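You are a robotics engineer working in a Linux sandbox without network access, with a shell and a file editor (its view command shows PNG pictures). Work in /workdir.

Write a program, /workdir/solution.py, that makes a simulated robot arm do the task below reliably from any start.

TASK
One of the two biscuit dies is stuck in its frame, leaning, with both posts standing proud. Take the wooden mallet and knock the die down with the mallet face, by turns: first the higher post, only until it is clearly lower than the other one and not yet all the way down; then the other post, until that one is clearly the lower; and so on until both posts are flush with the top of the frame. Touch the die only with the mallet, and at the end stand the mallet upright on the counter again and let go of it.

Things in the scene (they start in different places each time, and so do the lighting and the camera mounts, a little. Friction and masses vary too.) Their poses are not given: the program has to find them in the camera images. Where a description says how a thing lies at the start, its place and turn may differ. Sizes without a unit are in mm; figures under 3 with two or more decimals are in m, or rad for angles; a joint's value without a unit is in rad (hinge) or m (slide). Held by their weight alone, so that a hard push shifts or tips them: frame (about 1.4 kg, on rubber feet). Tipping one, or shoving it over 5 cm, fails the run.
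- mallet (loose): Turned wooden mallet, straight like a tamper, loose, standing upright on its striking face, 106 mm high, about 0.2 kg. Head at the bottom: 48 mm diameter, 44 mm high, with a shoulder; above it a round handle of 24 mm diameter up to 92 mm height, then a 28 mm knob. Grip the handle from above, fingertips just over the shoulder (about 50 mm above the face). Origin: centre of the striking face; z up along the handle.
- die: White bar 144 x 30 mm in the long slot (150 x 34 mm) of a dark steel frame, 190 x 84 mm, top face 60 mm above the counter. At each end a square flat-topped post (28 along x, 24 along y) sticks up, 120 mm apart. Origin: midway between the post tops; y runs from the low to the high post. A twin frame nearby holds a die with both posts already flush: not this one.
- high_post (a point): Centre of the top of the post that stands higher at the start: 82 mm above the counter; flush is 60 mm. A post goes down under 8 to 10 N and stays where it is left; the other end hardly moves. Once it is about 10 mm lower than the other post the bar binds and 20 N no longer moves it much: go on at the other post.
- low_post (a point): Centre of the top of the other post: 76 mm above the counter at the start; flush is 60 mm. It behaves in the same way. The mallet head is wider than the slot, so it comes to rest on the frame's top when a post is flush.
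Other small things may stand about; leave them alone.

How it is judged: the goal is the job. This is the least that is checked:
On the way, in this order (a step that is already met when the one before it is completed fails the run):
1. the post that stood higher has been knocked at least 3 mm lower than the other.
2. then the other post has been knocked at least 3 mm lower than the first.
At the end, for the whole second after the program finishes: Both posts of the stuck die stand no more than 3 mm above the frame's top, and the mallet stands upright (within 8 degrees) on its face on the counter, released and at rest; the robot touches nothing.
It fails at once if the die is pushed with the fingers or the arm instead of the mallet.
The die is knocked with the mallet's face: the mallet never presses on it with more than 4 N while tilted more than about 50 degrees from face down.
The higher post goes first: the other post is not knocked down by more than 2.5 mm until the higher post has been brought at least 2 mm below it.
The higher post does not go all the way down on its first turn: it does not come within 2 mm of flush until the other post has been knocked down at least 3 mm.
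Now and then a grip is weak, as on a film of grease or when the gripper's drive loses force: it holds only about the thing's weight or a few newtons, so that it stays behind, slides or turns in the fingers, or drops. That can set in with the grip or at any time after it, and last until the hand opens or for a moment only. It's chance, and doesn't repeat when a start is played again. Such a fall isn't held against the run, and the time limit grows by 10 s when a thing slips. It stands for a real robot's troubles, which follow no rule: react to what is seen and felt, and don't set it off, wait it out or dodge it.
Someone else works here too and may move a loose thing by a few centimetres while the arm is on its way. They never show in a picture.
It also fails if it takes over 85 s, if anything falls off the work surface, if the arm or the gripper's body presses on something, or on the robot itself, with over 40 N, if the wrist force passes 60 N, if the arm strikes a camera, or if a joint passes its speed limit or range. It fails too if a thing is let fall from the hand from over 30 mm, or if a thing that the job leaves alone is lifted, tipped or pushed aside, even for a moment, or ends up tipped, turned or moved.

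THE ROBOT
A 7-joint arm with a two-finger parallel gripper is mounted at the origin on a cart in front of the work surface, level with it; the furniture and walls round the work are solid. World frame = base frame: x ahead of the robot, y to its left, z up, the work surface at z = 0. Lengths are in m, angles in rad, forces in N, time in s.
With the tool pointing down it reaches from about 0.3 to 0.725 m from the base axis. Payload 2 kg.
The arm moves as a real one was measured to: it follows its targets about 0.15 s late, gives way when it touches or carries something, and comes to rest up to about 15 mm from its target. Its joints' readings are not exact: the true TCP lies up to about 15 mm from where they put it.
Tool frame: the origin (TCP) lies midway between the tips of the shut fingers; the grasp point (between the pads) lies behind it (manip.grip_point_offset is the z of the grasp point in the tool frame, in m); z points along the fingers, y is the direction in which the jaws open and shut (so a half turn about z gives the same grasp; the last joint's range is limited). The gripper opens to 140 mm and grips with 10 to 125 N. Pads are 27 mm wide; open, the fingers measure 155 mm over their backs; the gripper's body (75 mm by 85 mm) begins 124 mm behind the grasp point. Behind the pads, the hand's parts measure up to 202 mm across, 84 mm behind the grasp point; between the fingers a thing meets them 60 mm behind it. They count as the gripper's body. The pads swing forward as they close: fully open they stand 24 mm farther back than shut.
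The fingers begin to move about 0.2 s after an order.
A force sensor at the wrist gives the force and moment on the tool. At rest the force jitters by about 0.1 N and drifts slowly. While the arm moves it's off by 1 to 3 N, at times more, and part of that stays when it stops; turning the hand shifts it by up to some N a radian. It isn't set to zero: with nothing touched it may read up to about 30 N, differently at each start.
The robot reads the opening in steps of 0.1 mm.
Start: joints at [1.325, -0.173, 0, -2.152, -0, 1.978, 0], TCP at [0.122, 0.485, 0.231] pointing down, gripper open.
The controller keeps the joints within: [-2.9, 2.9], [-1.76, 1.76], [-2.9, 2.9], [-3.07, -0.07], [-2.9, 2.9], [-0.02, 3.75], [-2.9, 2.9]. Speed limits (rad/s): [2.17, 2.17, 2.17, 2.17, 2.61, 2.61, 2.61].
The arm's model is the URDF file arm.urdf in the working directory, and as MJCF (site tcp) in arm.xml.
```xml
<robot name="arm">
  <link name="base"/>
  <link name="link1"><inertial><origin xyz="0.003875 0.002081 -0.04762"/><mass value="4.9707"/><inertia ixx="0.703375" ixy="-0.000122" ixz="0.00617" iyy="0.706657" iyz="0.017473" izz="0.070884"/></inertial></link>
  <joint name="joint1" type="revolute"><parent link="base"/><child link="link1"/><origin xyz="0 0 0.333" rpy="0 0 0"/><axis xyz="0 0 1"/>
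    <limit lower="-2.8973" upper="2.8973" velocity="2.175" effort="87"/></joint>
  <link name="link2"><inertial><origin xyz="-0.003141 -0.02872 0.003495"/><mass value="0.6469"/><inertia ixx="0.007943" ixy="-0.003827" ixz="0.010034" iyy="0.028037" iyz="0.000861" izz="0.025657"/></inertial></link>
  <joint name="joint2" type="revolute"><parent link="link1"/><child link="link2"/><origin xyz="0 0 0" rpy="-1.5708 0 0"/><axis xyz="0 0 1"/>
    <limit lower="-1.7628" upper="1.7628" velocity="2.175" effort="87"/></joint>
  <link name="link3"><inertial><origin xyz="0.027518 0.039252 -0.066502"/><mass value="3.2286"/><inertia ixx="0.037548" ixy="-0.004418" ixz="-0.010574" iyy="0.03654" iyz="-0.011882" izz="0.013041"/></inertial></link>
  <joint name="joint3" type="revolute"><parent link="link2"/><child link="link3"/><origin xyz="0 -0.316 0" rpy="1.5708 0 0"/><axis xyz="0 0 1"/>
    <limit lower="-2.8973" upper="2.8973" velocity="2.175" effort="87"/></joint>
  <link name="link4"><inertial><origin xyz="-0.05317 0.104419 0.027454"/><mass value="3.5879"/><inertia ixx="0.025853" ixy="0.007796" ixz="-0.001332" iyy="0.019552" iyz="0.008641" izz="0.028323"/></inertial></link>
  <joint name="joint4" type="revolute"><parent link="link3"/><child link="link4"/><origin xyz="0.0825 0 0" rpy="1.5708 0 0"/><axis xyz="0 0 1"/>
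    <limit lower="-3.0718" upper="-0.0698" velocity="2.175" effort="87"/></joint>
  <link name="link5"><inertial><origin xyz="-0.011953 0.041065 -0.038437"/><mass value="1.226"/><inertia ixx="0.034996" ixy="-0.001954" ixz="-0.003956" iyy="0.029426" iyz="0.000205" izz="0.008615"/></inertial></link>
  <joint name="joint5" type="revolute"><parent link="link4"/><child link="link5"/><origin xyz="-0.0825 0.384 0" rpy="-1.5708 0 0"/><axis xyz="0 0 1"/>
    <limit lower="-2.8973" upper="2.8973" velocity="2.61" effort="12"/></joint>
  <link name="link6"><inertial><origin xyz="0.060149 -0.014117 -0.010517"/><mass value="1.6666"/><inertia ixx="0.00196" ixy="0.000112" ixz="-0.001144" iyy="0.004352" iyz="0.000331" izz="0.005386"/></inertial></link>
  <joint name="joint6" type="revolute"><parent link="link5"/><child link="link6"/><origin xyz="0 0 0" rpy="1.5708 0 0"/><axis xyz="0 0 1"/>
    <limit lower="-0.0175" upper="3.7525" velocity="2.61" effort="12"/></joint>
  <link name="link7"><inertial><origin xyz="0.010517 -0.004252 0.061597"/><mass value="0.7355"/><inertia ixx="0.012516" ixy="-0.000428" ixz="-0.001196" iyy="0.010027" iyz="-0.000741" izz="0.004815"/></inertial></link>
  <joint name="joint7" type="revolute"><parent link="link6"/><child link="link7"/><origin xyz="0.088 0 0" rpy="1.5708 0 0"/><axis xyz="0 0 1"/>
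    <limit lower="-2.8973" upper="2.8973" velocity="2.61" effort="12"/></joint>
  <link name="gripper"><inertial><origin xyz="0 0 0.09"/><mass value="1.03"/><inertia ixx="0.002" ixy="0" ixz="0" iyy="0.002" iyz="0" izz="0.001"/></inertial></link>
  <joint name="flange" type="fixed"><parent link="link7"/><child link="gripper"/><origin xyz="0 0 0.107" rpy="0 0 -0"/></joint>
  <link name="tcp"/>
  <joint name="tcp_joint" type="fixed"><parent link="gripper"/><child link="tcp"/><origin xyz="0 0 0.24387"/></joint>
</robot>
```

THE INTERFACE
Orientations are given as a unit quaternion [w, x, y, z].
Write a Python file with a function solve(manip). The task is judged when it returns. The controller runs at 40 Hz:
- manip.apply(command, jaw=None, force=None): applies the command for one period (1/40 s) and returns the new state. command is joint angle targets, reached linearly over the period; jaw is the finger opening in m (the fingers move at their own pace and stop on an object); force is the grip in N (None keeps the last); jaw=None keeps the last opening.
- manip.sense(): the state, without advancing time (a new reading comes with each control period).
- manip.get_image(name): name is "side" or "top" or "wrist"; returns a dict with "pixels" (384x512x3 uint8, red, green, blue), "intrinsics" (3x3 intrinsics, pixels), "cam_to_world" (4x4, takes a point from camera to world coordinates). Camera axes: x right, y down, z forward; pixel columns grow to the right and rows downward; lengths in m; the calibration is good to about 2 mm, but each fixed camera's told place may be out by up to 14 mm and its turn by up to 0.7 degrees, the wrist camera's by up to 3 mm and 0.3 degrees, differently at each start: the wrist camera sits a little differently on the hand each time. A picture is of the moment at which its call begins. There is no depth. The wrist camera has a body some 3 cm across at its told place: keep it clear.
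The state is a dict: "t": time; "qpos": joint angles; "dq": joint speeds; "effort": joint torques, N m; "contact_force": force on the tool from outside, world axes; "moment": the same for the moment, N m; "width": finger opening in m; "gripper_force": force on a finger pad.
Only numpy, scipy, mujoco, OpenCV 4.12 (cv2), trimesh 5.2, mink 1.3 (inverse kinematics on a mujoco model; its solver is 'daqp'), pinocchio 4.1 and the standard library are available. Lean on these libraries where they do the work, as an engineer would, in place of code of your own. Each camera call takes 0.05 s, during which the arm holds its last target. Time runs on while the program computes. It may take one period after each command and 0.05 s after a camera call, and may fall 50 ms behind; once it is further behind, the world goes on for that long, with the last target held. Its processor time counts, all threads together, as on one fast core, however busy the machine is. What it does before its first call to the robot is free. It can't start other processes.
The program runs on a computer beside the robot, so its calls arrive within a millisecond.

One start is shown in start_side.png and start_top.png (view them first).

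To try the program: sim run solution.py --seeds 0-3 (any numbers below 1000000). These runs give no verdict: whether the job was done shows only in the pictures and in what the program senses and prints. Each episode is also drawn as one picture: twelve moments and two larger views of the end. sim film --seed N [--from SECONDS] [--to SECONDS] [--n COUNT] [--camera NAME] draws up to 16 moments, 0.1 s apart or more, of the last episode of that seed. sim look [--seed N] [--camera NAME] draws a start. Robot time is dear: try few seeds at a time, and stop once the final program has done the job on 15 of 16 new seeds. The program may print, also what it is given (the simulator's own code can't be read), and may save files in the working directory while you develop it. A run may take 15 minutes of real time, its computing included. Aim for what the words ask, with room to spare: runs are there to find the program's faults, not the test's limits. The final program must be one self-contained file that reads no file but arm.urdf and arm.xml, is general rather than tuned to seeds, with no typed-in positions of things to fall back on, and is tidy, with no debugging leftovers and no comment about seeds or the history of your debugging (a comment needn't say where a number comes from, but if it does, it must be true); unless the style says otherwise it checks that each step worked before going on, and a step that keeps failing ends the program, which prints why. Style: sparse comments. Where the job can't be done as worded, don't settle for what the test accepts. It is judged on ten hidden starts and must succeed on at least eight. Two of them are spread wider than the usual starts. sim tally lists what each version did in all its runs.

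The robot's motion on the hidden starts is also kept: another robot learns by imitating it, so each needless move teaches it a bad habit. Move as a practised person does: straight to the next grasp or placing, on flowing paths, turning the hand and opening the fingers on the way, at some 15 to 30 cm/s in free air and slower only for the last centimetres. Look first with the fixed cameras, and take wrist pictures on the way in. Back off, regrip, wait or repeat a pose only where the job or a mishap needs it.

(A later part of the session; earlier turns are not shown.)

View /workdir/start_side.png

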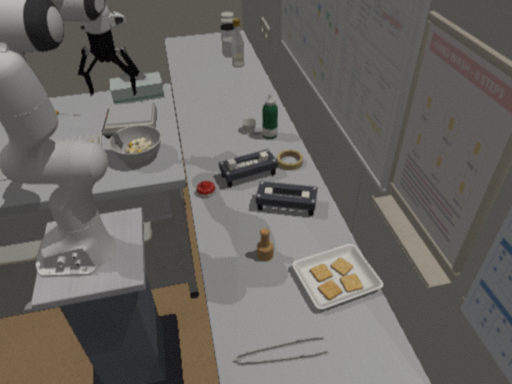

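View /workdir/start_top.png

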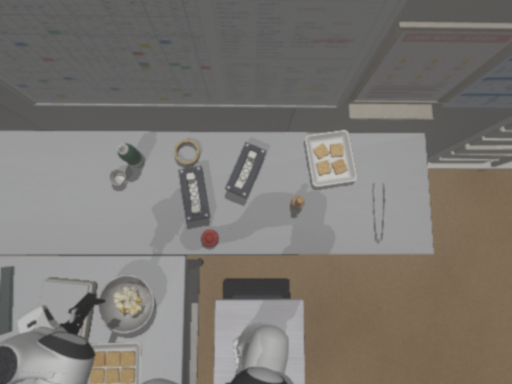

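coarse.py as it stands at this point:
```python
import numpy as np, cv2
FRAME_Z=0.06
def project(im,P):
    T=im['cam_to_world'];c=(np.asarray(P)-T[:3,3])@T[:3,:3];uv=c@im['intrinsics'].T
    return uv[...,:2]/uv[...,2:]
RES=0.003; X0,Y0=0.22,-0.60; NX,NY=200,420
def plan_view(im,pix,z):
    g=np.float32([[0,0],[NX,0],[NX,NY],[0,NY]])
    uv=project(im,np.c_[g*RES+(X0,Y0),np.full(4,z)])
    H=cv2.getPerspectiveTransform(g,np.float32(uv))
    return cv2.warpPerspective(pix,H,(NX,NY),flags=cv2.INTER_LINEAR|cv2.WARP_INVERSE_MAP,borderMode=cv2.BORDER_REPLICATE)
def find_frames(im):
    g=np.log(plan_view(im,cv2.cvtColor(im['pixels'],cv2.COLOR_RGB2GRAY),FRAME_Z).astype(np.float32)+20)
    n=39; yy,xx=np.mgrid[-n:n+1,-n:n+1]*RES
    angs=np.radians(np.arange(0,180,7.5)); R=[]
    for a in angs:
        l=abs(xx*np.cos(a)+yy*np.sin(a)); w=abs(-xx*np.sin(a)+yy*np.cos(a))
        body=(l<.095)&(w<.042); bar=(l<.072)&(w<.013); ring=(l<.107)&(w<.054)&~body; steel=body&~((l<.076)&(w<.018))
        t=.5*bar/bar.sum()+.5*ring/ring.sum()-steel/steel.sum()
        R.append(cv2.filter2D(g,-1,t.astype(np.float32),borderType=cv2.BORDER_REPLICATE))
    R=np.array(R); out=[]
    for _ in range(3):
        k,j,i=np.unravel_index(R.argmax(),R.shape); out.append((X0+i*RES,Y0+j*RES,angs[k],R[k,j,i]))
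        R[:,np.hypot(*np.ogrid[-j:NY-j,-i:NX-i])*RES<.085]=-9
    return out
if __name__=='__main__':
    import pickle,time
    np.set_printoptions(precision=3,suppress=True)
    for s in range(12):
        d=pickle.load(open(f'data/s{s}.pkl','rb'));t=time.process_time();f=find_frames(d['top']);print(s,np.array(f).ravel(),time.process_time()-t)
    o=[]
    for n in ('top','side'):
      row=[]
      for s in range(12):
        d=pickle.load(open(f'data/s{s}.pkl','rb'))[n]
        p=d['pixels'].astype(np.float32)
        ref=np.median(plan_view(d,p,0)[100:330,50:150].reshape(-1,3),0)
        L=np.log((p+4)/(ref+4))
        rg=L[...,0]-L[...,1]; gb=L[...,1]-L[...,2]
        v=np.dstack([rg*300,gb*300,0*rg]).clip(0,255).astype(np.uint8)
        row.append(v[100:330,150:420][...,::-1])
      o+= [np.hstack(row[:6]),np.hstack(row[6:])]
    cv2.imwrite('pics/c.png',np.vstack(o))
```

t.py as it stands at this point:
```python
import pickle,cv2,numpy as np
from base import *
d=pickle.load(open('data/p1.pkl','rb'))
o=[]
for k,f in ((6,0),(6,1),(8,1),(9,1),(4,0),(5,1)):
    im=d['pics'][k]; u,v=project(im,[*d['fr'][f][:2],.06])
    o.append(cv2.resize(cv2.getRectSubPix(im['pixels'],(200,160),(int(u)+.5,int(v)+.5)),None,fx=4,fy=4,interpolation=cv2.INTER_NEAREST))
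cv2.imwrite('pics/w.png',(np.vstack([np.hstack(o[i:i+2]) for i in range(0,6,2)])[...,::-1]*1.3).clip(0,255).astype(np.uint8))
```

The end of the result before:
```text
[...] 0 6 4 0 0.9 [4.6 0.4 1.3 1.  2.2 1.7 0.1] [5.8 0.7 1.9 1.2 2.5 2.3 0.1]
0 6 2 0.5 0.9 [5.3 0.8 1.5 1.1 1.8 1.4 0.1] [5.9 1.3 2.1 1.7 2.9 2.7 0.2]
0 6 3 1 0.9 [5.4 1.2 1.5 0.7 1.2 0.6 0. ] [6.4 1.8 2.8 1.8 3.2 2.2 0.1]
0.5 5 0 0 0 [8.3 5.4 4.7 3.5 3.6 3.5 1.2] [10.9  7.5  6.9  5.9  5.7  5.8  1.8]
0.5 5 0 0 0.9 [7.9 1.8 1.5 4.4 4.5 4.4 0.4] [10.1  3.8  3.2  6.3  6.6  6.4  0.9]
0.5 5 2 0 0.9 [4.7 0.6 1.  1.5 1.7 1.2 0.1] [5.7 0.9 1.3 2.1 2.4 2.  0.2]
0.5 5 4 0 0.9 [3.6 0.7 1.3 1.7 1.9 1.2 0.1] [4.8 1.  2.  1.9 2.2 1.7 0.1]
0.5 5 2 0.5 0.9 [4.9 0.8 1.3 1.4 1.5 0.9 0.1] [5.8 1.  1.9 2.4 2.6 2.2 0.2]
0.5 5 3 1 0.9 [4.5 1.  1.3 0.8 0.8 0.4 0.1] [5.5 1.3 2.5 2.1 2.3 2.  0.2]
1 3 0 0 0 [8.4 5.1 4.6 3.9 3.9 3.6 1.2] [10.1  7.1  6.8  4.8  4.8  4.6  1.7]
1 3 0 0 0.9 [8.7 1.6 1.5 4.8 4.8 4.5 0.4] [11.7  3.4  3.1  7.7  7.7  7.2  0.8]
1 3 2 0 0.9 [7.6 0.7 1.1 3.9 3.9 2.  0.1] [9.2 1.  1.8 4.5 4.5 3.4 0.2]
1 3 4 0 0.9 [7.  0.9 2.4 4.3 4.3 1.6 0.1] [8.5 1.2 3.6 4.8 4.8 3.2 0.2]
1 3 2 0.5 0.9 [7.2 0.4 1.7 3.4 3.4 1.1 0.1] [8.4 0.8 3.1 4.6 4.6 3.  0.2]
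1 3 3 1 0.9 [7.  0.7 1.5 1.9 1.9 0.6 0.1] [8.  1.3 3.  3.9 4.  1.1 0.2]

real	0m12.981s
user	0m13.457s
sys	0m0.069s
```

```bash
cd /workdir; cat > solution.py <<'E'
"""Knock a stuck biscuit die flush with the mallet, post by post, and stand the mallet back."""
from collections import deque
from itertools import product

import cv2
import mink
import mujoco
import numpy as np
from scipy.optimize import least_squares
from scipy.spatial.transform import Rotation

cv2.setNumThreads(1)

DT = 1 / 40
UP = np.array([0., 0., 1.])

FRAME_TOP = 0.060
FRAME_HALF = np.array([0.095, 0.042])
SCREW_TOP = 0.062
SCREWS = np.array([[-1, -1], [-1, 1], [1, -1], [1, 1]]) * (0.086, 0.031)
POSTS = np.array([[-0.06, 0], [0.06, 0]])
POST_HALF = np.array([0.012, 0.014])
LEVELS = np.arange(-0.005, 0.0285, 0.0005)

# Head, handle and knob as (radius, height) rings.
MALLET = [[(0.024, 0), (0.024, 0.044)], [(0.012, 0.044), (0.012, 0.092)],
          [(0.012, 0.092), (0.014, 0.097), (0.014, 0.102), (0.011, 0.106)]]
GRIP_HEIGHT = 0.049
GRIP_FORCE = 80
JAW_OPEN = 0.064

CRUISE, NEAR, STROKE = 0.28, 0.13, 0.06
ACCEL = 0.9
LEAD = 0.008
FLUSH = 0.002

# The arm's servo, identified from its logged joint torques and motion.
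K_JOINT = np.diag([40., 30, 50, 25, 35, 25, 10])
K_FLANGE = np.diag([750.] * 3 + [15.] * 3)
FRICTION = np.array([0.5, 0.9, 0.6, 0.75, 0.6, 0.7, 0.4])
LAG = 7

MODEL = mujoco.MjModel.from_xml_path("arm.xml")
DATA = mujoco.MjData(MODEL)


class Failure(Exception):
    pass


class Slipped(Exception):
    pass


def wrap(angle, period=2 * np.pi):
    return (angle + period / 2) % period - period / 2


def azimuth(p):
    return np.arctan2(p[1], p[0])


def unit(v):
    return v / (np.linalg.norm(v) + 1e-12)


def at(xy, z):
    return np.array([xy[0], xy[1], z])


def tool_pose(q):
    DATA.qpos[:] = q
    mujoco.mj_kinematics(MODEL, DATA)
    T = np.eye(4)
    T[:3, :3], T[:3, 3] = DATA.site_xmat[0].reshape(3, 3), DATA.site_xpos[0]
    return T


def on_plane(pose, xy, z):
    """World points from points xy given in the planar pose (x, y, turn), at height z."""
    c, s = np.cos(pose[2]), np.sin(pose[2])
    x, y = np.moveaxis(np.asarray(xy), -1, 0)
    return np.stack(np.broadcast_arrays(pose[0] + c * x - s * y, pose[1] + s * x + c * y, z), -1)


# ---------------------------------------------------------------- vision

class View:
    def __init__(self, image, q):
        self.rgb, self.K, self.T = image["pixels"], image["intrinsics"], image["cam_to_world"]
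        self.q = q
        self.grey = cv2.cvtColor(self.rgb, cv2.COLOR_RGB2GRAY).astype(np.float32)

    def depth(self, points):
        return (points - self.T[:3, 3]) @ self.T[:3, 2]

    def project(self, points):
        uv = (points - self.T[:3, 3]) @ self.T[:3, :3] @ self.K.T
        return uv[..., :2] / uv[..., 2:]

    def backproject(self, uv, z):
        ray = self.T[:3, :3] @ np.linalg.solve(self.K, [uv[0], uv[1], 1.])
        return self.T[:3, 3] + ray * (z - self.T[2, 3]) / ray[2]

    def sees(self, point, margin=0):
        u, v = self.project(point)
        return self.depth(point) > 0.1 and -margin < u < 512 + margin and -margin < v < 384 + margin

    def rectify(self, pose, z, size, step):
        corners = np.float32([[0, 0], [1, 0], [1, 1], [0, 1]]) * np.float32(size)
        uv = self.project(on_plane(pose, (corners - np.array(size) / 2) * step, z))
        H = cv2.getPerspectiveTransform(corners, np.float32(uv))
        return cv2.warpPerspective(self.grey, H, size, flags=cv2.INTER_LINEAR | cv2.WARP_INVERSE_MAP,
                                   borderMode=cv2.BORDER_REPLICATE), H

    def wood(self):
        """Mask of wood colour, relative to the colour of the counter."""
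        log = np.log(cv2.GaussianBlur(self.rgb, (3, 3), 0.6).astype(np.float32) + 4)
        rg, gb = log[..., 0] - log[..., 1], log[..., 1] - log[..., 2]
        pale = (self.grey > 60) & (abs(rg) < 0.12) & (abs(gb) < 0.16)
        rg, gb = rg - np.median(rg[pale][::7]), gb - np.median(gb[pale][::7])
        return (rg + gb > 0.25) & (rg > 0.07) & (gb > 0.1) & (self.grey > 22)


def find_frames(top):
    """Planar poses of the two frames: dark oblongs with a light bar, on a light ground."""
    step, size, centre = 0.003, (200, 420), np.array([0.52, 0.03, 0])
    plan = np.log(top.rectify(centre, FRAME_TOP, size, step)[0] + 20)
    y, x = np.mgrid[-40:41, -40:41] * step
    turns = np.radians(np.arange(0, 180, 7.5))
    scores = []
    for a in turns:
        along, across = abs(x * np.cos(a) + y * np.sin(a)), abs(y * np.cos(a) - x * np.sin(a))
        body = (along < FRAME_HALF[0]) & (across < FRAME_HALF[1])
        ground = (along < 0.107) & (across < 0.054) & ~body
        bar = (along < 0.072) & (across < 0.013)
        steel = body & ((along > 0.076) | (across > 0.018))
        kernel = (bar / bar.sum() + ground / ground.sum()) / 2 - steel / steel.sum()
        scores.append(cv2.filter2D(plan, -1, np.float32(kernel), borderType=cv2.BORDER_REPLICATE))
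    scores, frames = np.array(scores), []
    for _ in range(2):
        k, j, i = np.unravel_index(scores.argmax(), scores.shape)
        if scores[k, j, i] < 0.2:
            raise Failure("the top camera does not show two frames")
        frames.append([*(centre[:2] + (np.array([i, j]) - np.array(size) / 2) * step), turns[k]])
        scores[:, np.hypot(*np.ogrid[-j:size[1] - j, -i:size[0] - i]) * step < 0.085] = -1
    return np.array(frames)


RADII = np.hypot(*np.mgrid[-9:10, -9:10])
SCREW_CORE, SCREW_RIM = RADII < 2.6, (RADII > 6.9) & (RADII < 8.1)


def find_screws(view, frame):
    """Indices and pixels of the frame's visible corner screws; none unless two or more agree."""
    size = (260, 160)
    if not view.sees(at(frame, SCREW_TOP), 60):
        return [], []
    plan, H = view.rectify(frame, SCREW_TOP, size, 0.001)
    spots = cv2.erode(plan + 5, np.uint8(SCREW_CORE)) > 1.45 * cv2.dilate(plan + 5, np.uint8(SCREW_RIM))
    found = []
    for c in cv2.connectedComponentsWithStats(np.uint8(spots))[3][1:]:
        patch = cv2.getRectSubPix(plan, (19, 19), tuple(c))
        dark, light = np.median(patch[SCREW_RIM]), np.median(patch[SCREW_CORE])
        m = cv2.moments(np.clip((patch - dark) / (light - dark) * 1.4 - 0.2, 0, 1) * (RADII < 7))
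        if 4.75 < np.sqrt(m["m00"] / np.pi) < 5.6:
            found.append(c + (m["m10"] / m["m00"] - 9, m["m01"] / m["m00"] - 9))
    seen = (np.reshape(found, (-1, 2)) - np.array(size) / 2) @ (0.001, 0.001j)
    model = SCREWS @ (1, 1j)
    best, best_rank = ([], []), None
    for choice in product(*([-1, *np.flatnonzero(abs(seen - m) < 0.04)] for m in model)):
        ids = np.flatnonzero(np.array(choice) >= 0)
        if len(ids) < 2:
            continue
        picks = np.array(choice)[ids]
        a, b = model[ids] - model[ids].mean(), seen[picks] - seen[picks].mean()
        turn = np.vdot(a, b) / np.vdot(a, a)
        rank = len(ids), -abs(seen[picks] - model[ids]).mean()
        if (abs(abs(turn) - 1) < 0.06 and abs(np.angle(turn)) < 0.2 and abs(a * turn - b).max() < 0.003
                and (best_rank is None or rank > best_rank)):
            best, best_rank = (ids, cv2.perspectiveTransform(np.array(found)[picks][None], H)[0]), rank
    return best


def post_scores(view, frame):
    """For each post and each of LEVELS: how many points of its top's outline lie on an edge."""
    along, one = np.linspace(-0.8, 0.8, 7), np.ones(7)
    outline = np.r_[np.c_[one, along], np.c_[-one, along], np.c_[along, one], np.c_[along, -one]]
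    normal = np.trunc(outline)
    samples = []
    for side in (-0.0007, 0.0007):
        xy = POSTS[:, None, None] + outline * POST_HALF + side * normal
        uv = view.project(on_plane(frame, xy, FRAME_TOP + LEVELS[:, None]))
        samples.append(cv2.remap(view.grey, np.float32(uv.reshape(-1, 28, 2)), None, cv2.INTER_LINEAR))
    inside, outside = samples
    edge = np.tanh(4 * (inside - outside) / (inside + outside + 1)) * (np.minimum(inside, outside) > 15)
    return edge.sum(1).reshape(2, -1)


def post_heights(scores):
    """Heights above the frame's top; nan where a post was not seen."""
    peak = scores.max(-1, keepdims=True)
    weight = np.clip(scores - 0.85 * peak, 0, None) + 1e-12
    return np.where(peak[..., 0] > 13, weight @ LEVELS / weight.sum(-1), np.nan)


RING = np.exp(1j * np.linspace(0, 2 * np.pi, 28, endpoint=False))


def mallet_outline(view, face, axis):
    a = unit(np.cross(axis, [0.31, 0.95, 0.02] if abs(axis[2]) > 0.5 else UP))
    ring = np.outer(RING.real, a) + np.outer(RING.imag, np.cross(axis, a))
    parts = [view.project(np.vstack([face + h * axis + r * ring for r, h in part])) for part in MALLET]
    return [uv[cv2.convexHull(np.float32(uv), returnPoints=False)[:, 0]] for uv in parts]


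def outline_distance(outline, pixels):
    distances = []
    for hull in outline:
        edge = np.roll(hull, -1, 0) - hull
        normal = edge[:, ::-1] * (1, -1) / (np.hypot(*edge.T)[:, None] + 1e-9)
        distances.append((pixels @ normal.T - (hull * normal).sum(1)).max(1))
    return np.min(distances, 0)


def silhouette(view, face, axis):
    mask = np.zeros(view.grey.shape, np.uint8)
    for hull in mallet_outline(view, face, axis):
        cv2.fillConvexPoly(mask, np.int32(hull * 16), 1, shift=4)
    return mask


def fingers(view):
    return cv2.dilate(np.uint8(view.grey < 14), np.ones((5, 5), np.uint8)) > 0


def fit_mallet(view, wood, pose, start, spread):
    """Fit the parameters of pose(p) -> (face, axis) to the wood's outline; None if it doesn't fit."""
    edge = wood & ~(cv2.erode(np.uint8(wood), cv2.getStructuringElement(cv2.MORPH_CROSS, (3, 3))) > 0)
    edge[[0, -1]] = edge[:, [0, -1]] = False
    hidden = fingers(view)
    pixels = np.argwhere(edge & ~hidden)[:, ::-1].astype(float)
    pixels = pixels[outline_distance(mallet_outline(view, *pose(start)), pixels) < 12]
    if len(pixels) < 30:
        return None
    pixels = pixels[::len(pixels) // 80 + 1]

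    def residuals(p):
        return np.r_[outline_distance(mallet_outline(view, *pose(p)), pixels) + 0.3, (p - start) / spread]

    fit = least_squares(residuals, start, x_scale=spread, loss="soft_l1", f_scale=0.5, max_nfev=10, ftol=1e-2)
    shape = (silhouette(view, *pose(fit.x)) > 0) & ~hidden
    good = np.mean(abs(fit.fun) < 1.3) > 0.6 and (wood & shape).sum() > 0.8 * shape.sum()
    return fit.x if good else None


def track_mallet(view, guess):
    """Place of the mallet standing within some centimetres of guess, or None."""
    if not view.sees(at(guess, 0.05), -25):
        return None
    wood, shape = view.wood(), silhouette(view, at(guess, 0), UP)
    halo = cv2.dilate(shape, np.ones((9, 9), np.uint8))
    x, y, w, h = cv2.boundingRect(halo)
    kernel = np.float32(2. * shape - halo)[y:y + h, x:x + w]
    reach = int(0.08 * view.K[0, 0] / view.depth(at(guess, 0.04)))
    evidence = np.pad(np.float32(np.where(wood, 1, np.where(fingers(view), 0, -1))), reach)
    match = cv2.matchTemplate(evidence[y:y + h + 2 * reach, x:x + w + 2 * reach], kernel, cv2.TM_CCORR)
    shift = np.array(cv2.minMaxLoc(match)[3]) - reach
    start = view.backproject(view.project(at(guess, 0.04)) + shift, 0.04)[:2]
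    return fit_mallet(view, wood, lambda p: (at(p, 0), UP), start, np.full(2, 0.02))


def find_mallet(top, side):
    """Place of the standing mallet: the wood-coloured blob that has its shape in both fixed views."""
    def blobs(view):
        _, labels, stats, centres = cv2.connectedComponentsWithStats(np.uint8(view.wood()))
        for k in np.flatnonzero((stats[:, 4] > 50) & (stats[:, 4] < 1500)):
            xy = view.backproject(centres[k], 0.04)[:2]
            if 0.25 < np.hypot(*xy) < 0.8 and xy[0] > 0.2:
                blob, shape = labels == k, silhouette(view, at(xy, 0), UP) > 0
                yield (blob & shape).sum() / (blob | shape).sum(), xy

    pairs = [(a + b - 3 * np.linalg.norm(p - q), (p + q) / 2) for (a, p), (b, q) in product(blobs(top), blobs(side))]
    score, place = max(pairs, key=lambda pair: pair[0], default=(0, None))
    if score < 0.9:
        raise Failure("the fixed cameras do not show the mallet")
    return place


class Survey:
    """Joint offsets, camera mount and frame poses, adjusted together to the screws seen from the wrist."""
    SPREAD = np.r_[[0.015] * 6, [0.003] * 3, [0.0015] * 3, [0.02, 0.02, 0.1] * 2]

    def __init__(self, frames):
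        self.prior = np.r_[np.zeros(12), frames.ravel()]
        self.x = self.prior.copy()
        self.told_mount = None
        self.joints, self.sightings = [], []
        self.scores = np.zeros((2, 2, len(LEVELS)))

    @property
    def offsets(self):
        return np.r_[0, self.x[:6]]

    @property
    def frames(self):
        return self.x[12:].reshape(2, 3)

    def cameras(self, x, joints):
        mount = np.eye(4)
        mount[:3, :3], mount[:3, 3] = cv2.Rodrigues(x[6:9])[0], x[9:12]
        return np.array([tool_pose(q) for q in np.array(joints) + np.r_[0, x[:6]]]) @ (self.told_mount @ mount)

    def correct(self, view):
        if self.told_mount is None:
            self.told_mount = np.linalg.inv(tool_pose(view.q)) @ view.T
        view.T = self.cameras(self.x, [view.q])[0]
        return view

    def add(self, view):
        found = [find_screws(view, frame) for frame in self.frames]
        new = [(len(self.joints), f, i, *uv) for f in range(2) for i, uv in zip(*found[f])]
        if not new:
            return
        self.joints.append(view.q)
        self.sightings += new
        table = np.array(self.sightings)
        picture, which, screw = table[:, :3].astype(int).T

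        def residuals(x):
            T = self.cameras(x, self.joints)[picture]
            points = on_plane(x[12:].reshape(2, 3)[which].T, SCREWS[screw], SCREW_TOP)
            uv = np.einsum("ni,nij->nj", points - T[:, :3, 3], T[:, :3, :3]) @ view.K.T
            return np.r_[(uv[:, :2] / uv[:, 2:] - table[:, 3:]).ravel(), 0.2 * (x - self.prior) / self.SPREAD]

        self.x = least_squares(residuals, self.x, x_scale=self.SPREAD, loss="soft_l1", f_scale=0.6,
                               max_nfev=5, ftol=0.03).x
        self.correct(view)
        for f in range(2):
            if len(found[f][0]):
                self.scores[f] += post_scores(view, self.frames[f])

    def stuck_die(self):
        """Pose of the frame whose posts stand proud, and their heights; None while that is unclear."""
        heights = post_heights(self.scores)
        proud = [f for f in range(2) if heights[f].min() > 0.008 and np.ptp(heights[f]) > 0.003]
        return (self.frames[proud[0]].copy(), heights[proud[0]]) if len(proud) == 1 else None


# ---------------------------------------------------------------- motion

class Arm:
    """Steers the TCP along blended straight legs, making up for joint friction and sag."""

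    def __init__(self, manip):
        self.manip, self.state = manip, manip.sense()
        q = self.state["qpos"]
        self.config = mink.Configuration(MODEL, q)
        self.tasks = [mink.FrameTask("tcp", "site", 1., 0.5), mink.PostureTask(MODEL, [0, 0, 0.03, 0, 0, 0, 0])]
        self.tasks[1].set_target(np.zeros(7))
        T = tool_pose(q)
        self.pos, self.vel = T[:3, 3], np.zeros(3)
        self.angles, self.spin = np.array([azimuth(T[:, 0]), 0]), np.zeros(2)
        self.offsets, self.true_offsets = np.zeros(7), np.zeros(7)
        self.plan = deque([q] * (LAG + 1), LAG + 1)
        self.forces = deque([self.state["contact_force"]], 6)
        self.trim, self.slack = np.zeros(7), np.zeros(7)
        self.pressing = False
        self.jaw = self.squeeze = None
        self.target = q
        self.leg = 0

    @property
    def pose(self):
        return tool_pose(self.state["qpos"] + self.true_offsets)

    @property
    def tcp(self):
        return self.pose[:3, 3]

    @property
    def time(self):
        return self.state["t"]

    def step(self, velocity=np.zeros(3), spin=np.zeros(2)):
        dt = DT + min(self.manip.sense()["t"] - self.time, 2 * DT)
        change = velocity - self.vel
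        self.vel = self.vel + unit(change) * min(np.linalg.norm(change), ACCEL * dt)
        self.spin = self.spin + np.clip(spin - self.spin, -4 * dt, 4 * dt)
        self.pos, self.angles = self.pos + self.vel * dt, self.angles + self.spin * dt
        self.offsets += 0.12 * (self.true_offsets - self.offsets)

        hand = Rotation.from_euler("ZYX", [*self.angles, np.pi]).as_matrix()
        self.tasks[0].set_target(mink.SE3.from_rotation_and_translation(mink.SO3.from_matrix(hand), self.pos))
        for _ in range(2):
            self.config.integrate_inplace(mink.solve_ik(self.config, self.tasks, 1., "daqp", damping=1e-4), 1.)
        q = self.config.q - self.offsets

        J = np.zeros((6, 7))
        mujoco.mj_jacBody(MODEL, self.config.data, J[:3], J[3:], MODEL.nbody - 1)
        stiffness = K_JOINT + J.T @ K_FLANGE @ J
        self.slack = np.clip(self.slack + (q - self.plan[-1]) / 0.002, -1, 1)
        self.plan.append(q)
        if self.pressing:
            self.pressing = self.vel[2] <= 0 or tool_pose(self.plan[0] + self.offsets)[2, 3] < self.tcp[2]
        else:
            gain = 3 / (1 + (np.linalg.norm(self.vel) / 0.1) ** 2)
            self.trim = np.clip(self.trim + gain * DT * stiffness @ (self.plan[0] - self.state["qpos"]),
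                                -4 * FRICTION, 4 * FRICTION)
        self.target = q + np.linalg.solve(stiffness, self.trim + FRICTION * self.slack)
        self.state = self.manip.apply(self.target, jaw=self.jaw, force=self.squeeze)
        self.forces.append(self.state["contact_force"])

    def wait(self, seconds, until=lambda: False):
        end = self.time + seconds
        while self.time < end and not until():
            self.step()

    def follow(self, route, yaw=None, pitch=0., turn_legs=None, watch=lambda: False):
        """Run through route() = [(point, speed), ...], read anew each period; True if watch() cut it short.

        The hand turns to yaw and pitch during the first turn_legs legs (by default all but the last)."""
        angles = np.array([self.angles[0] if yaw is None else yaw, pitch])
        self.leg = 0
        while not watch():
            legs = route()
            point, speed = legs[self.leg]
            distance, heading = np.linalg.norm(point - self.pos), unit(point - self.pos)
            if self.leg + 1 < len(legs):
                after = unit(legs[self.leg + 1][0] - point) * legs[self.leg + 1][1]
                blend = np.linalg.norm(after - self.vel) / ACCEL / 2 + DT
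                if distance < max(np.linalg.norm(self.vel) * blend, 0.002):
                    self.leg += 1
                    continue
            elif distance < 0.0005 and abs(angles - self.angles).max() < 0.01:
                return False
            else:
                speed = min(speed, np.sqrt(ACCEL * distance), distance / (2 * DT))
            turning = legs[self.leg:turn_legs or max(len(legs) - 1, 1)]
            starts = [self.pos] + [p for p, _ in turning]
            left = sum(np.linalg.norm(p - s) / v for s, (p, v) in zip(starts, turning))
            self.step(heading * speed, np.clip((angles - self.angles) / max(0.8 * left, 0.15), -1.3, 1.3))
        return True

    def picture(self, name):
        q = self.manip.sense()["qpos"]
        return View(self.manip.get_image(name), q)


# ---------------------------------------------------------------- the job

class Job:
    def __init__(self, manip):
        self.arm = Arm(manip)
        top, side = self.arm.picture("top"), self.arm.picture("side")
        self.survey = Survey(find_frames(top))
        self.mallet = find_mallet(top, side)
        self.looked = self.mallet_seen = -np.inf
        self.frame = self.heights = None
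        self.hold = None
        self.reach = GRIP_HEIGHT

    def look(self):
        view = self.survey.correct(self.arm.picture("wrist"))
        self.looked = self.arm.time
        return view

    def due(self, period):
        return self.arm.time - self.looked > period

    def survey_frames(self, view):
        self.survey.add(view)
        self.arm.true_offsets = self.survey.offsets

    def clear_yaw(self, xy, preferred):
        """The yaw nearest to preferred at which the open fingers keep clear of both frames."""
        pads = np.array(list(product((-0.014, 0, 0.014), (-1, 1)))) * (1, JAW_OPEN / 2 + 0.01)

        def gap(yaw):
            points = on_plane([*xy, yaw], pads, 0)[:, :2]
            local = [on_plane([0, 0, -f[2]], points - f[:2], 0)[:, :2] for f in self.survey.frames]
            return np.linalg.norm(np.clip(np.abs(local) - FRAME_HALF, 0, None), axis=-1).min()

        turns = np.radians(np.arange(-90, 91, 10))
        return preferred + max(turns, key=lambda turn: min(gap(preferred + turn), 0.025) - 0.003 * abs(turn))

    def update_mallet(self, view):
        """True if the mallet is well away from where it was last seen."""
        place = track_mallet(view, self.mallet)
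        if place is None:
            return False
        moved = np.linalg.norm(place - self.mallet) > 0.008
        self.mallet, self.mallet_seen = place, self.arm.time
        return moved

    def approach(self):
        """Swing over both frames and down around the mallet's handle, taking pictures on the way."""
        arm, start = self.arm, self.arm.pos
        middle = self.survey.frames[:, :2].mean(0)
        via = at(middle - 0.09 * unit(middle), 0.205)
        end = at(self.mallet, 0.16)
        u = np.linalg.norm(via - start) / (np.linalg.norm(via - start) + np.linalg.norm(end - via))
        control = (via - (1 - u) ** 2 * start - u ** 2 * end) / (2 * u * (1 - u))
        curve = [((1 - s) ** 2 * start + 2 * s * (1 - s) * control + s ** 2 * end, s) for s in np.arange(1, 13) / 14]

        def route():
            shift = at(self.mallet - end[:2], 0)
            return [(p + s ** 4 * shift, CRUISE) for p, s in curve] + self.descent()

        def watch():
            near = np.linalg.norm(arm.pos[:2] - self.mallet)
            if near < 0.14:
                arm.jaw = JAW_OPEN
            if not self.due(0.3):
                return False
            view = self.look()
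            if near > 0.1:
                self.survey_frames(view)
            return near < 0.25 and self.update_mallet(view) and arm.pos[2] < 0.13

        yaw = self.clear_yaw(self.mallet, azimuth(self.mallet))
        return not arm.follow(route, yaw, watch=watch)

    def descent(self):
        return [(at(self.mallet, 0.145), 0.2), (at(self.mallet, 0.085), NEAR), (at(self.mallet, GRIP_HEIGHT), 0.09)]

    def reach_again(self):
        arm = self.arm
        arm.jaw = JAW_OPEN
        above = at(arm.pos, max(arm.pos[2], 0.145))

        def watch():
            return self.due(0.3) and self.update_mallet(self.look()) and arm.leg > 1 and arm.pos[2] < 0.13

        yaw = self.clear_yaw(self.mallet, arm.angles[0])
        return not arm.follow(lambda: [(above, NEAR)] + self.descent(), yaw, turn_legs=2, watch=watch)

    def in_hand(self, view):
        """The mallet in the tool frame, as (x, y, length below the TCP, tilt); None if it isn't there."""
        tool = tool_pose(view.q + self.survey.offsets)

        def pose(p):
            axis = np.array([np.sin(p[3]), 0, -np.cos(p[3])])
            pad = self.arm.manip.grip_point_offset
            face = np.array([p[0], p[1], pad]) - (p[2] - pad) * axis
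            return tool[:3, :3] @ face + tool[:3, 3], tool[:3, :3] @ axis

        start = np.array([0, 0, GRIP_HEIGHT, 0]) if self.hold is None else self.hold
        return fit_mallet(view, view.wood(), pose, start, np.array([0.003, 0.003, 0.01, 0.2]))

    def close(self):
        arm = self.arm
        arm.jaw, arm.squeeze = 0., GRIP_FORCE
        arm.wait(1.5, until=lambda: arm.state["gripper_force"] > 0.5 * GRIP_FORCE or arm.state["width"] < 0.018)
        self.hold = None
        self.hold = self.in_hand(self.look())
        self.reach = arm.tcp[2]
        print("grip", arm.time, arm.state["width"], self.hold, self.reach, arm.tcp[:2] - self.mallet)
        return self.hold is not None and 0.021 < arm.state["width"] < 0.030

    def pick(self, in_place):
        for _ in range(4):
            if in_place and self.close():
                return
            in_place = self.reach_again()
        raise Failure("could not grip the mallet")

    def check_grip(self, view):
        hold = self.in_hand(view)
        print("hold", self.arm.time, self.arm.state["width"], None if hold is None else hold - self.hold)

    def measure_posts(self, view):
        ids, pixels = find_screws(view, self.frame)
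        if not len(ids):
            return np.full(2, np.nan)

        def residuals(frame):
            error = view.project(on_plane(frame, SCREWS[ids], SCREW_TOP)) - pixels
            return np.r_[error.ravel(), (frame - self.frame) * (20, 20, 20)]

        self.frame = least_squares(residuals, self.frame, method="lm").x
        return post_heights(post_scores(view, self.frame))

    def press(self, legs, limit, depth=np.inf, **options):
        """Follow legs, the last one downward, until the force reaches limit or the load has given by depth."""
        arm = self.arm
        zero, touch, last = None, None, None
        outer = options.pop("watch", lambda: False)

        def watch():
            nonlocal zero, touch, last
            z = arm.tcp[2]
            if arm.leg < len(legs()) - 1:
                return outer()
            if zero is None:
                zero, last = np.mean(arm.forces, 0)[2], z
            force = arm.forces[-1][2] - zero
            if touch is None and force > 4:
                touch, arm.pressing = z, True
            sinking, last = last - z, z
            return touch is not None and (force > limit or touch - z + 4 * sinking > depth)

        arm.follow(legs, watch=watch, **options)
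        return touch

    def knock(self, post, yaw):
        arm, other = self.arm, 1 - post
        goal = self.heights[other] - LEAD
        hover = FRAME_TOP + self.reach + self.heights.max() + 0.02
        start = at(arm.pos, hover)
        checked = False

        def legs():
            top = on_plane(self.frame, POSTS[post], 0)
            return [(start, 0.2), (at(top, hover), CRUISE), (at(top, FRAME_TOP + self.reach - 0.035), STROKE)]

        def watch():
            nonlocal checked
            if arm.leg == 1 and not checked and np.linalg.norm(arm.pos - legs()[1][0]) < 0.06:
                checked, view = True, self.look()
                self.check_grip(view)
                print("posts", self.measure_posts(view), self.heights)

        depth = self.heights[post] - goal if goal > 0.003 else np.inf
        touch = self.press(legs, 15, depth, yaw=yaw, watch=watch)
        if touch is None:
            raise Failure("no post")
        print("knock", arm.time, touch - self.reach - FRAME_TOP, arm.tcp[2] - self.reach - FRAME_TOP)
        self.heights[post] = goal if goal > 0.003 else 0

    def put_back(self):
        arm = self.arm
        hover = FRAME_TOP + self.reach + 0.03
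        start = at(arm.pos, hover)

        def watch():
            if arm.leg == 1 and self.due(0.3):
                view = self.look()
                self.check_grip(view)
                print("posts", self.measure_posts(view), self.heights)

        legs = [(start, 0.2), (at(self.mallet, hover), CRUISE), (at(self.mallet, self.reach + 0.018), 0.18),
                (at(self.mallet, self.reach - 0.02), 0.04)]
        touch = self.press(lambda: legs, 4, yaw=self.clear_yaw(self.mallet, arm.angles[0]), turn_legs=2, watch=watch)
        print("down", touch - self.reach)
        arm.jaw = JAW_OPEN
        arm.follow(lambda: [(at(arm.pos, touch), STROKE)])
        arm.wait(1.5, until=lambda: arm.state["width"] > 0.045)
        arm.follow(lambda: [(at(self.mallet, 0.15), 0.2)])
        arm.wait(0.15)
        print("end", track_mallet(self.look(), self.mallet) - self.mallet)

    def run(self):
        in_place = self.approach()
        print("survey", self.survey.x, post_heights(self.survey.scores), self.survey.scores.max(-1))
        self.frame, self.heights = self.survey.stuck_die()
        self.pick(in_place)
        radial = azimuth(self.frame)
        square = radial + wrap(self.frame[2] + np.pi / 2 - radial, np.pi)
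        yaw = square + np.clip(self.arm.angles[0] - square, -0.35, 0.35)
        while self.heights.max() > FLUSH:
            self.knock(int(self.heights.argmax()), yaw)
        self.put_back()


def solve(manip):
    try:
        Job(manip).run()
    except Failure as reason:
        print("Stopped:", reason)
E
cat > wrap.py <<'E'

import pickle as _pk, time as _tm
np.set_printoptions(precision=4, suppress=True, linewidth=200)
_solve = solve
class _Rec:
    def __init__(s, m): s.m=m; s.log=[]; s.pics=[]; s.grip_point_offset=m.grip_point_offset
    def sense(s): return s.m.sense()
    def apply(s, c, jaw=None, force=None):
        r=s.m.apply(c,jaw=jaw,force=force); a=_JOB[0] if _JOB else None
        s.log.append(dict(r,cmd=np.array(c),jaw=jaw,pos=a.pos.copy(),off=a.true_offsets.copy(),leg=a.leg,trim=a.trim.copy())); return r
    def get_image(s, n):
        st=s.m.sense(); im=s.m.get_image(n); s.pics.append(dict(im,name=n,state=st)); return im
_JOB=[]
_init=Arm.__init__
def _i(self,m): _JOB[:]=[self]; _init(self,m)
Arm.__init__=_i
def solve(manip):
    r=_Rec(manip)
    try: _solve(r)
    finally: _pk.dump(dict(log=r.log,pics=r.pics),open('data/last.pkl','wb'))
E
cat > go.sh <<'E'
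#!/bin/bash
cat solution.py wrap.py $EXTRA > dev.py
for s in "$@"; do rm -f data/last.pkl; sim run dev.py --seeds $s-$s | grep -v '^1 run'; mv data/last.pkl data/r$s.pkl; done
E
chmod +x go.sh
cat > t4.py <<'E'
from solution import *
import pickle,time
np.set_printoptions(precision=4,suppress=True,linewidth=200)
for s in range(12):
    d=pickle.load(open(f'data/s{s}.pkl','rb'));t=time.process_time();a,b=View(d['top'],0),View(d['side'],0);print(find_frames(a).ravel(),find_mallet(a,b),time.process_time()-t)
d=pickle.load(open('data/p1.pkl','rb'));a,b=View(d['top'],0),View(d['side'],0);S=Survey(find_frames(a));m=find_mallet(a,b)
for p in d['pics']:
    t=time.process_time();v=S.correct(View(p,p['state']['qpos']));S.add(v);t1=time.process_time();r=track_mallet(v,m);print(len(S.sightings),S.x[:6],r,'%.3f %.3f'%(t1-t,time.process_time()-t1))
print(S.x,post_heights(S.scores),S.scores.max(-1))
E
OMP_NUM_THREADS=1 OPENBLAS_NUM_THREADS=1 python t4.py
```

```text
[0.646  0.081  1.8326 0.496  0.336  3.0107] [ 0.5024 -0.2557] 0.14117404899999997
[0.406  0.27   1.5708 0.544  0.099  1.0472] [ 0.5383 -0.0927] 0.12174679299999991
[ 0.502  -0.042   1.7017  0.517   0.366   2.0944] [ 0.4311 -0.2018] 0.12158897400000002
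[0.607  0.03   2.4871 0.574  0.276  1.8326] [ 0.4918 -0.2514] 0.11812001000000016
[0.475  0.312  2.8798 0.592  0.06   2.0944] [ 0.3971 -0.1045] 0.11735638100000001
[0.553  0.228  0.1309 0.595  0.048  1.8326] [ 0.4201 -0.1435] 0.11797234099999998
[0.457  0.333  0.5236 0.517  0.048  1.0472] [ 0.4313 -0.1992] 0.11612227900000005
[0.601  0.078  0.6545 0.46   0.45   0.1309] [ 0.4078 -0.2809] 0.11536441900000005
[0.559  0.021  2.8798 0.46   0.315  0.6545] [ 0.5121 -0.1233] 0.11055747500000002
[0.556  0.042  0.7854 0.595  0.261  3.0107] [ 0.5911 -0.0581] 0.11421961800000013
[0.487  0.354  0.7854 0.61   0.009  2.2253] [ 0.4353 -0.026 ] 0.11408571800000011
[0.577  0.054  1.7017 0.439  0.324  2.4871] [ 0.498  -0.0742] 0.11247533700000023
0 [0. 0. 0. 0. 0. 0.] None 0.003 0.000
2 [ 0.0036  0.0009 -0.005   0.0043 -0.0028  0.0014] None 0.006 0.000
4 [ 0.0036  0.0009 -0.005   0.0043 -0.0028  0.0014] None 0.004 0.000
6 [-0.      0.0006  0.0006  0.0013  0.0009  0.    ] None 0.006 0.000
12 [-0.      0.0006  0.0006  0.0013  0.0009  0.    ] None 0.006 0.000
16 [-0.      0.0006  0.0006  0.0013  0.0009  0.    ] None 0.006 0.000
23 [-0.      0.0006  0.0006  0.0013  0.0009  0.    ] None 0.006 0.000
30 [ 0.0042  0.0033 -0.0051  0.003  -0.0026 -0.0007] None 0.008 0.000
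38 [ 0.0022  0.0036 -0.0002  0.0041  0.0018 -0.0006] None 0.009 0.000
41 [ 0.0022  0.0036 -0.0002  0.0041  0.0018 -0.0006] None 0.008 0.000
44 [ 0.0022  0.0036 -0.0002  0.0041  0.0018 -0.0006] [ 0.5094 -0.2729] 0.007 0.012
47 [ 0.0022  0.0036 -0.0002  0.0041  0.0018 -0.0006] [ 0.5093 -0.2691] 0.006 0.008
49 [ 0.0022  0.0036 -0.0002  0.0041  0.0018 -0.0006] [ 0.5097 -0.2672] 0.006 0.009
51 [ 0.0022  0.0036 -0.0002  0.0041  0.0018 -0.0006] [ 0.5083 -0.265 ] 0.007 0.008
51 [ 0.0022  0.0036 -0.0002  0.0041  0.0018 -0.0006] [ 0.5085 -0.266 ] 0.002 0.010
51 [ 0.0022  0.0036 -0.0002  0.0041  0.0018 -0.0006] [ 0.5086 -0.2662] 0.002 0.008
51 [ 0.0022  0.0036 -0.0002  0.0041  0.0018 -0.0006] [ 0.5096 -0.2652] 0.000 0.009
[ 0.0022  0.0036 -0.0002  0.0041  0.0018 -0.0006 -0.      0.0002 -0.      0.0001  0.      0.0001  0.6477  0.0752  1.8042  0.4927  0.3334  2.9699] [[0.0235 0.0164]
 [0.0032 0.0094]] [[30.7741 22.0831]
 [34.3589 22.3213]]
```

```bash
cd /workdir; python - <<'E'
s=open('solution.py').read()
a=s.index("        self.sightings += new\n"); b=s.index("        self.correct(view)\n        for f")
s=s[:a]+'''        self.sightings += new
        while (errors := self.adjust(view.K)).max() > 1.5 and len(errors) > 2:
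            del self.sightings[errors.argmax()]
'''+s[b:]
s=s.replace('''    def add(self, view):''','''    def adjust(self, K):
        table = np.array(self.sightings)
        picture, which, screw = table[:, :3].astype(int).T

        def errors(x):
            T = self.cameras(x, self.joints)[picture]
            points = on_plane(x[12:].reshape(2, 3)[which].T, SCREWS[screw], SCREW_TOP)
            uv = np.einsum("ni,nij->nj", points - T[:, :3, 3], T[:, :3, :3]) @ K.T
            return uv[:, :2] / uv[:, 2:] - table[:, 3:]

        self.x = least_squares(lambda x: np.r_[errors(x).ravel(), 0.2 * (x - self.prior) / self.SPREAD],
                               self.x, x_scale=self.SPREAD, ftol=0.01).x
        return np.hypot(*errors(self.x).T)

    def add(self, view):''')
open('solution.py','w').write(s)
E
OMP_NUM_THREADS=1 OPENBLAS_NUM_THREADS=1 python t4.py | tail -19
```

```text
2 [ 0.0127  0.0006 -0.0107  0.0055 -0.0004 -0.0023] None 0.011 0.000
2 [ 0.0127  0.0006 -0.0107  0.0055 -0.0004 -0.0023] None 0.001 0.000
4 [ 0.0117 -0.0023 -0.0054  0.0137  0.0087 -0.0066] None 0.010 0.000
10 [ 0.0079  0.0075 -0.0067  0.0232  0.0027 -0.0196] None 0.013 0.000
14 [ 0.0086  0.0111 -0.0044  0.0266  0.0005 -0.0245] None 0.011 0.000
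21 [ 0.0098  0.0103 -0.0034  0.0286 -0.0001 -0.027 ] None 0.012 0.000
28 [ 0.0095  0.0107 -0.0038  0.0293  0.001  -0.0275] None 0.011 0.000
36 [ 0.0096  0.0103 -0.0039  0.0293  0.0008 -0.0273] None 0.013 0.000
39 [ 0.0087  0.0101 -0.0051  0.0296  0.0016 -0.0277] None 0.011 0.000
42 [ 0.0092  0.0104 -0.0042  0.0296  0.001  -0.0276] [ 0.5073 -0.2533] 0.011 0.012
45 [ 0.0092  0.0106 -0.0039  0.0297  0.0007 -0.0277] [ 0.5071 -0.251 ] 0.009 0.010
47 [ 0.009   0.0105 -0.0045  0.0296  0.0011 -0.0275] [ 0.5077 -0.2514] 0.009 0.009
49 [ 0.009   0.0104 -0.0045  0.0297  0.0012 -0.0275] [ 0.5069 -0.2509] 0.009 0.012
49 [ 0.009   0.0104 -0.0045  0.0297  0.0012 -0.0275] [ 0.5061 -0.2519] 0.001 0.009
49 [ 0.009   0.0104 -0.0045  0.0297  0.0012 -0.0275] [ 0.5062 -0.2521] 0.002 0.010
49 [ 0.009   0.0104 -0.0045  0.0297  0.0012 -0.0275] [ 0.5061 -0.2525] 0.000 0.009
[ 0.009   0.0104 -0.0045  0.0297  0.0012 -0.0275 -0.0002  0.0015 -0.0001 -0.002  -0.002  -0.0005  0.6398  0.0906  1.8246  0.4842  0.3449  2.9878] [[0.0219 0.0159]
 [0.0004 0.0002]] [[106.5345  83.4233]
 [136.2792 170.4907]]
```

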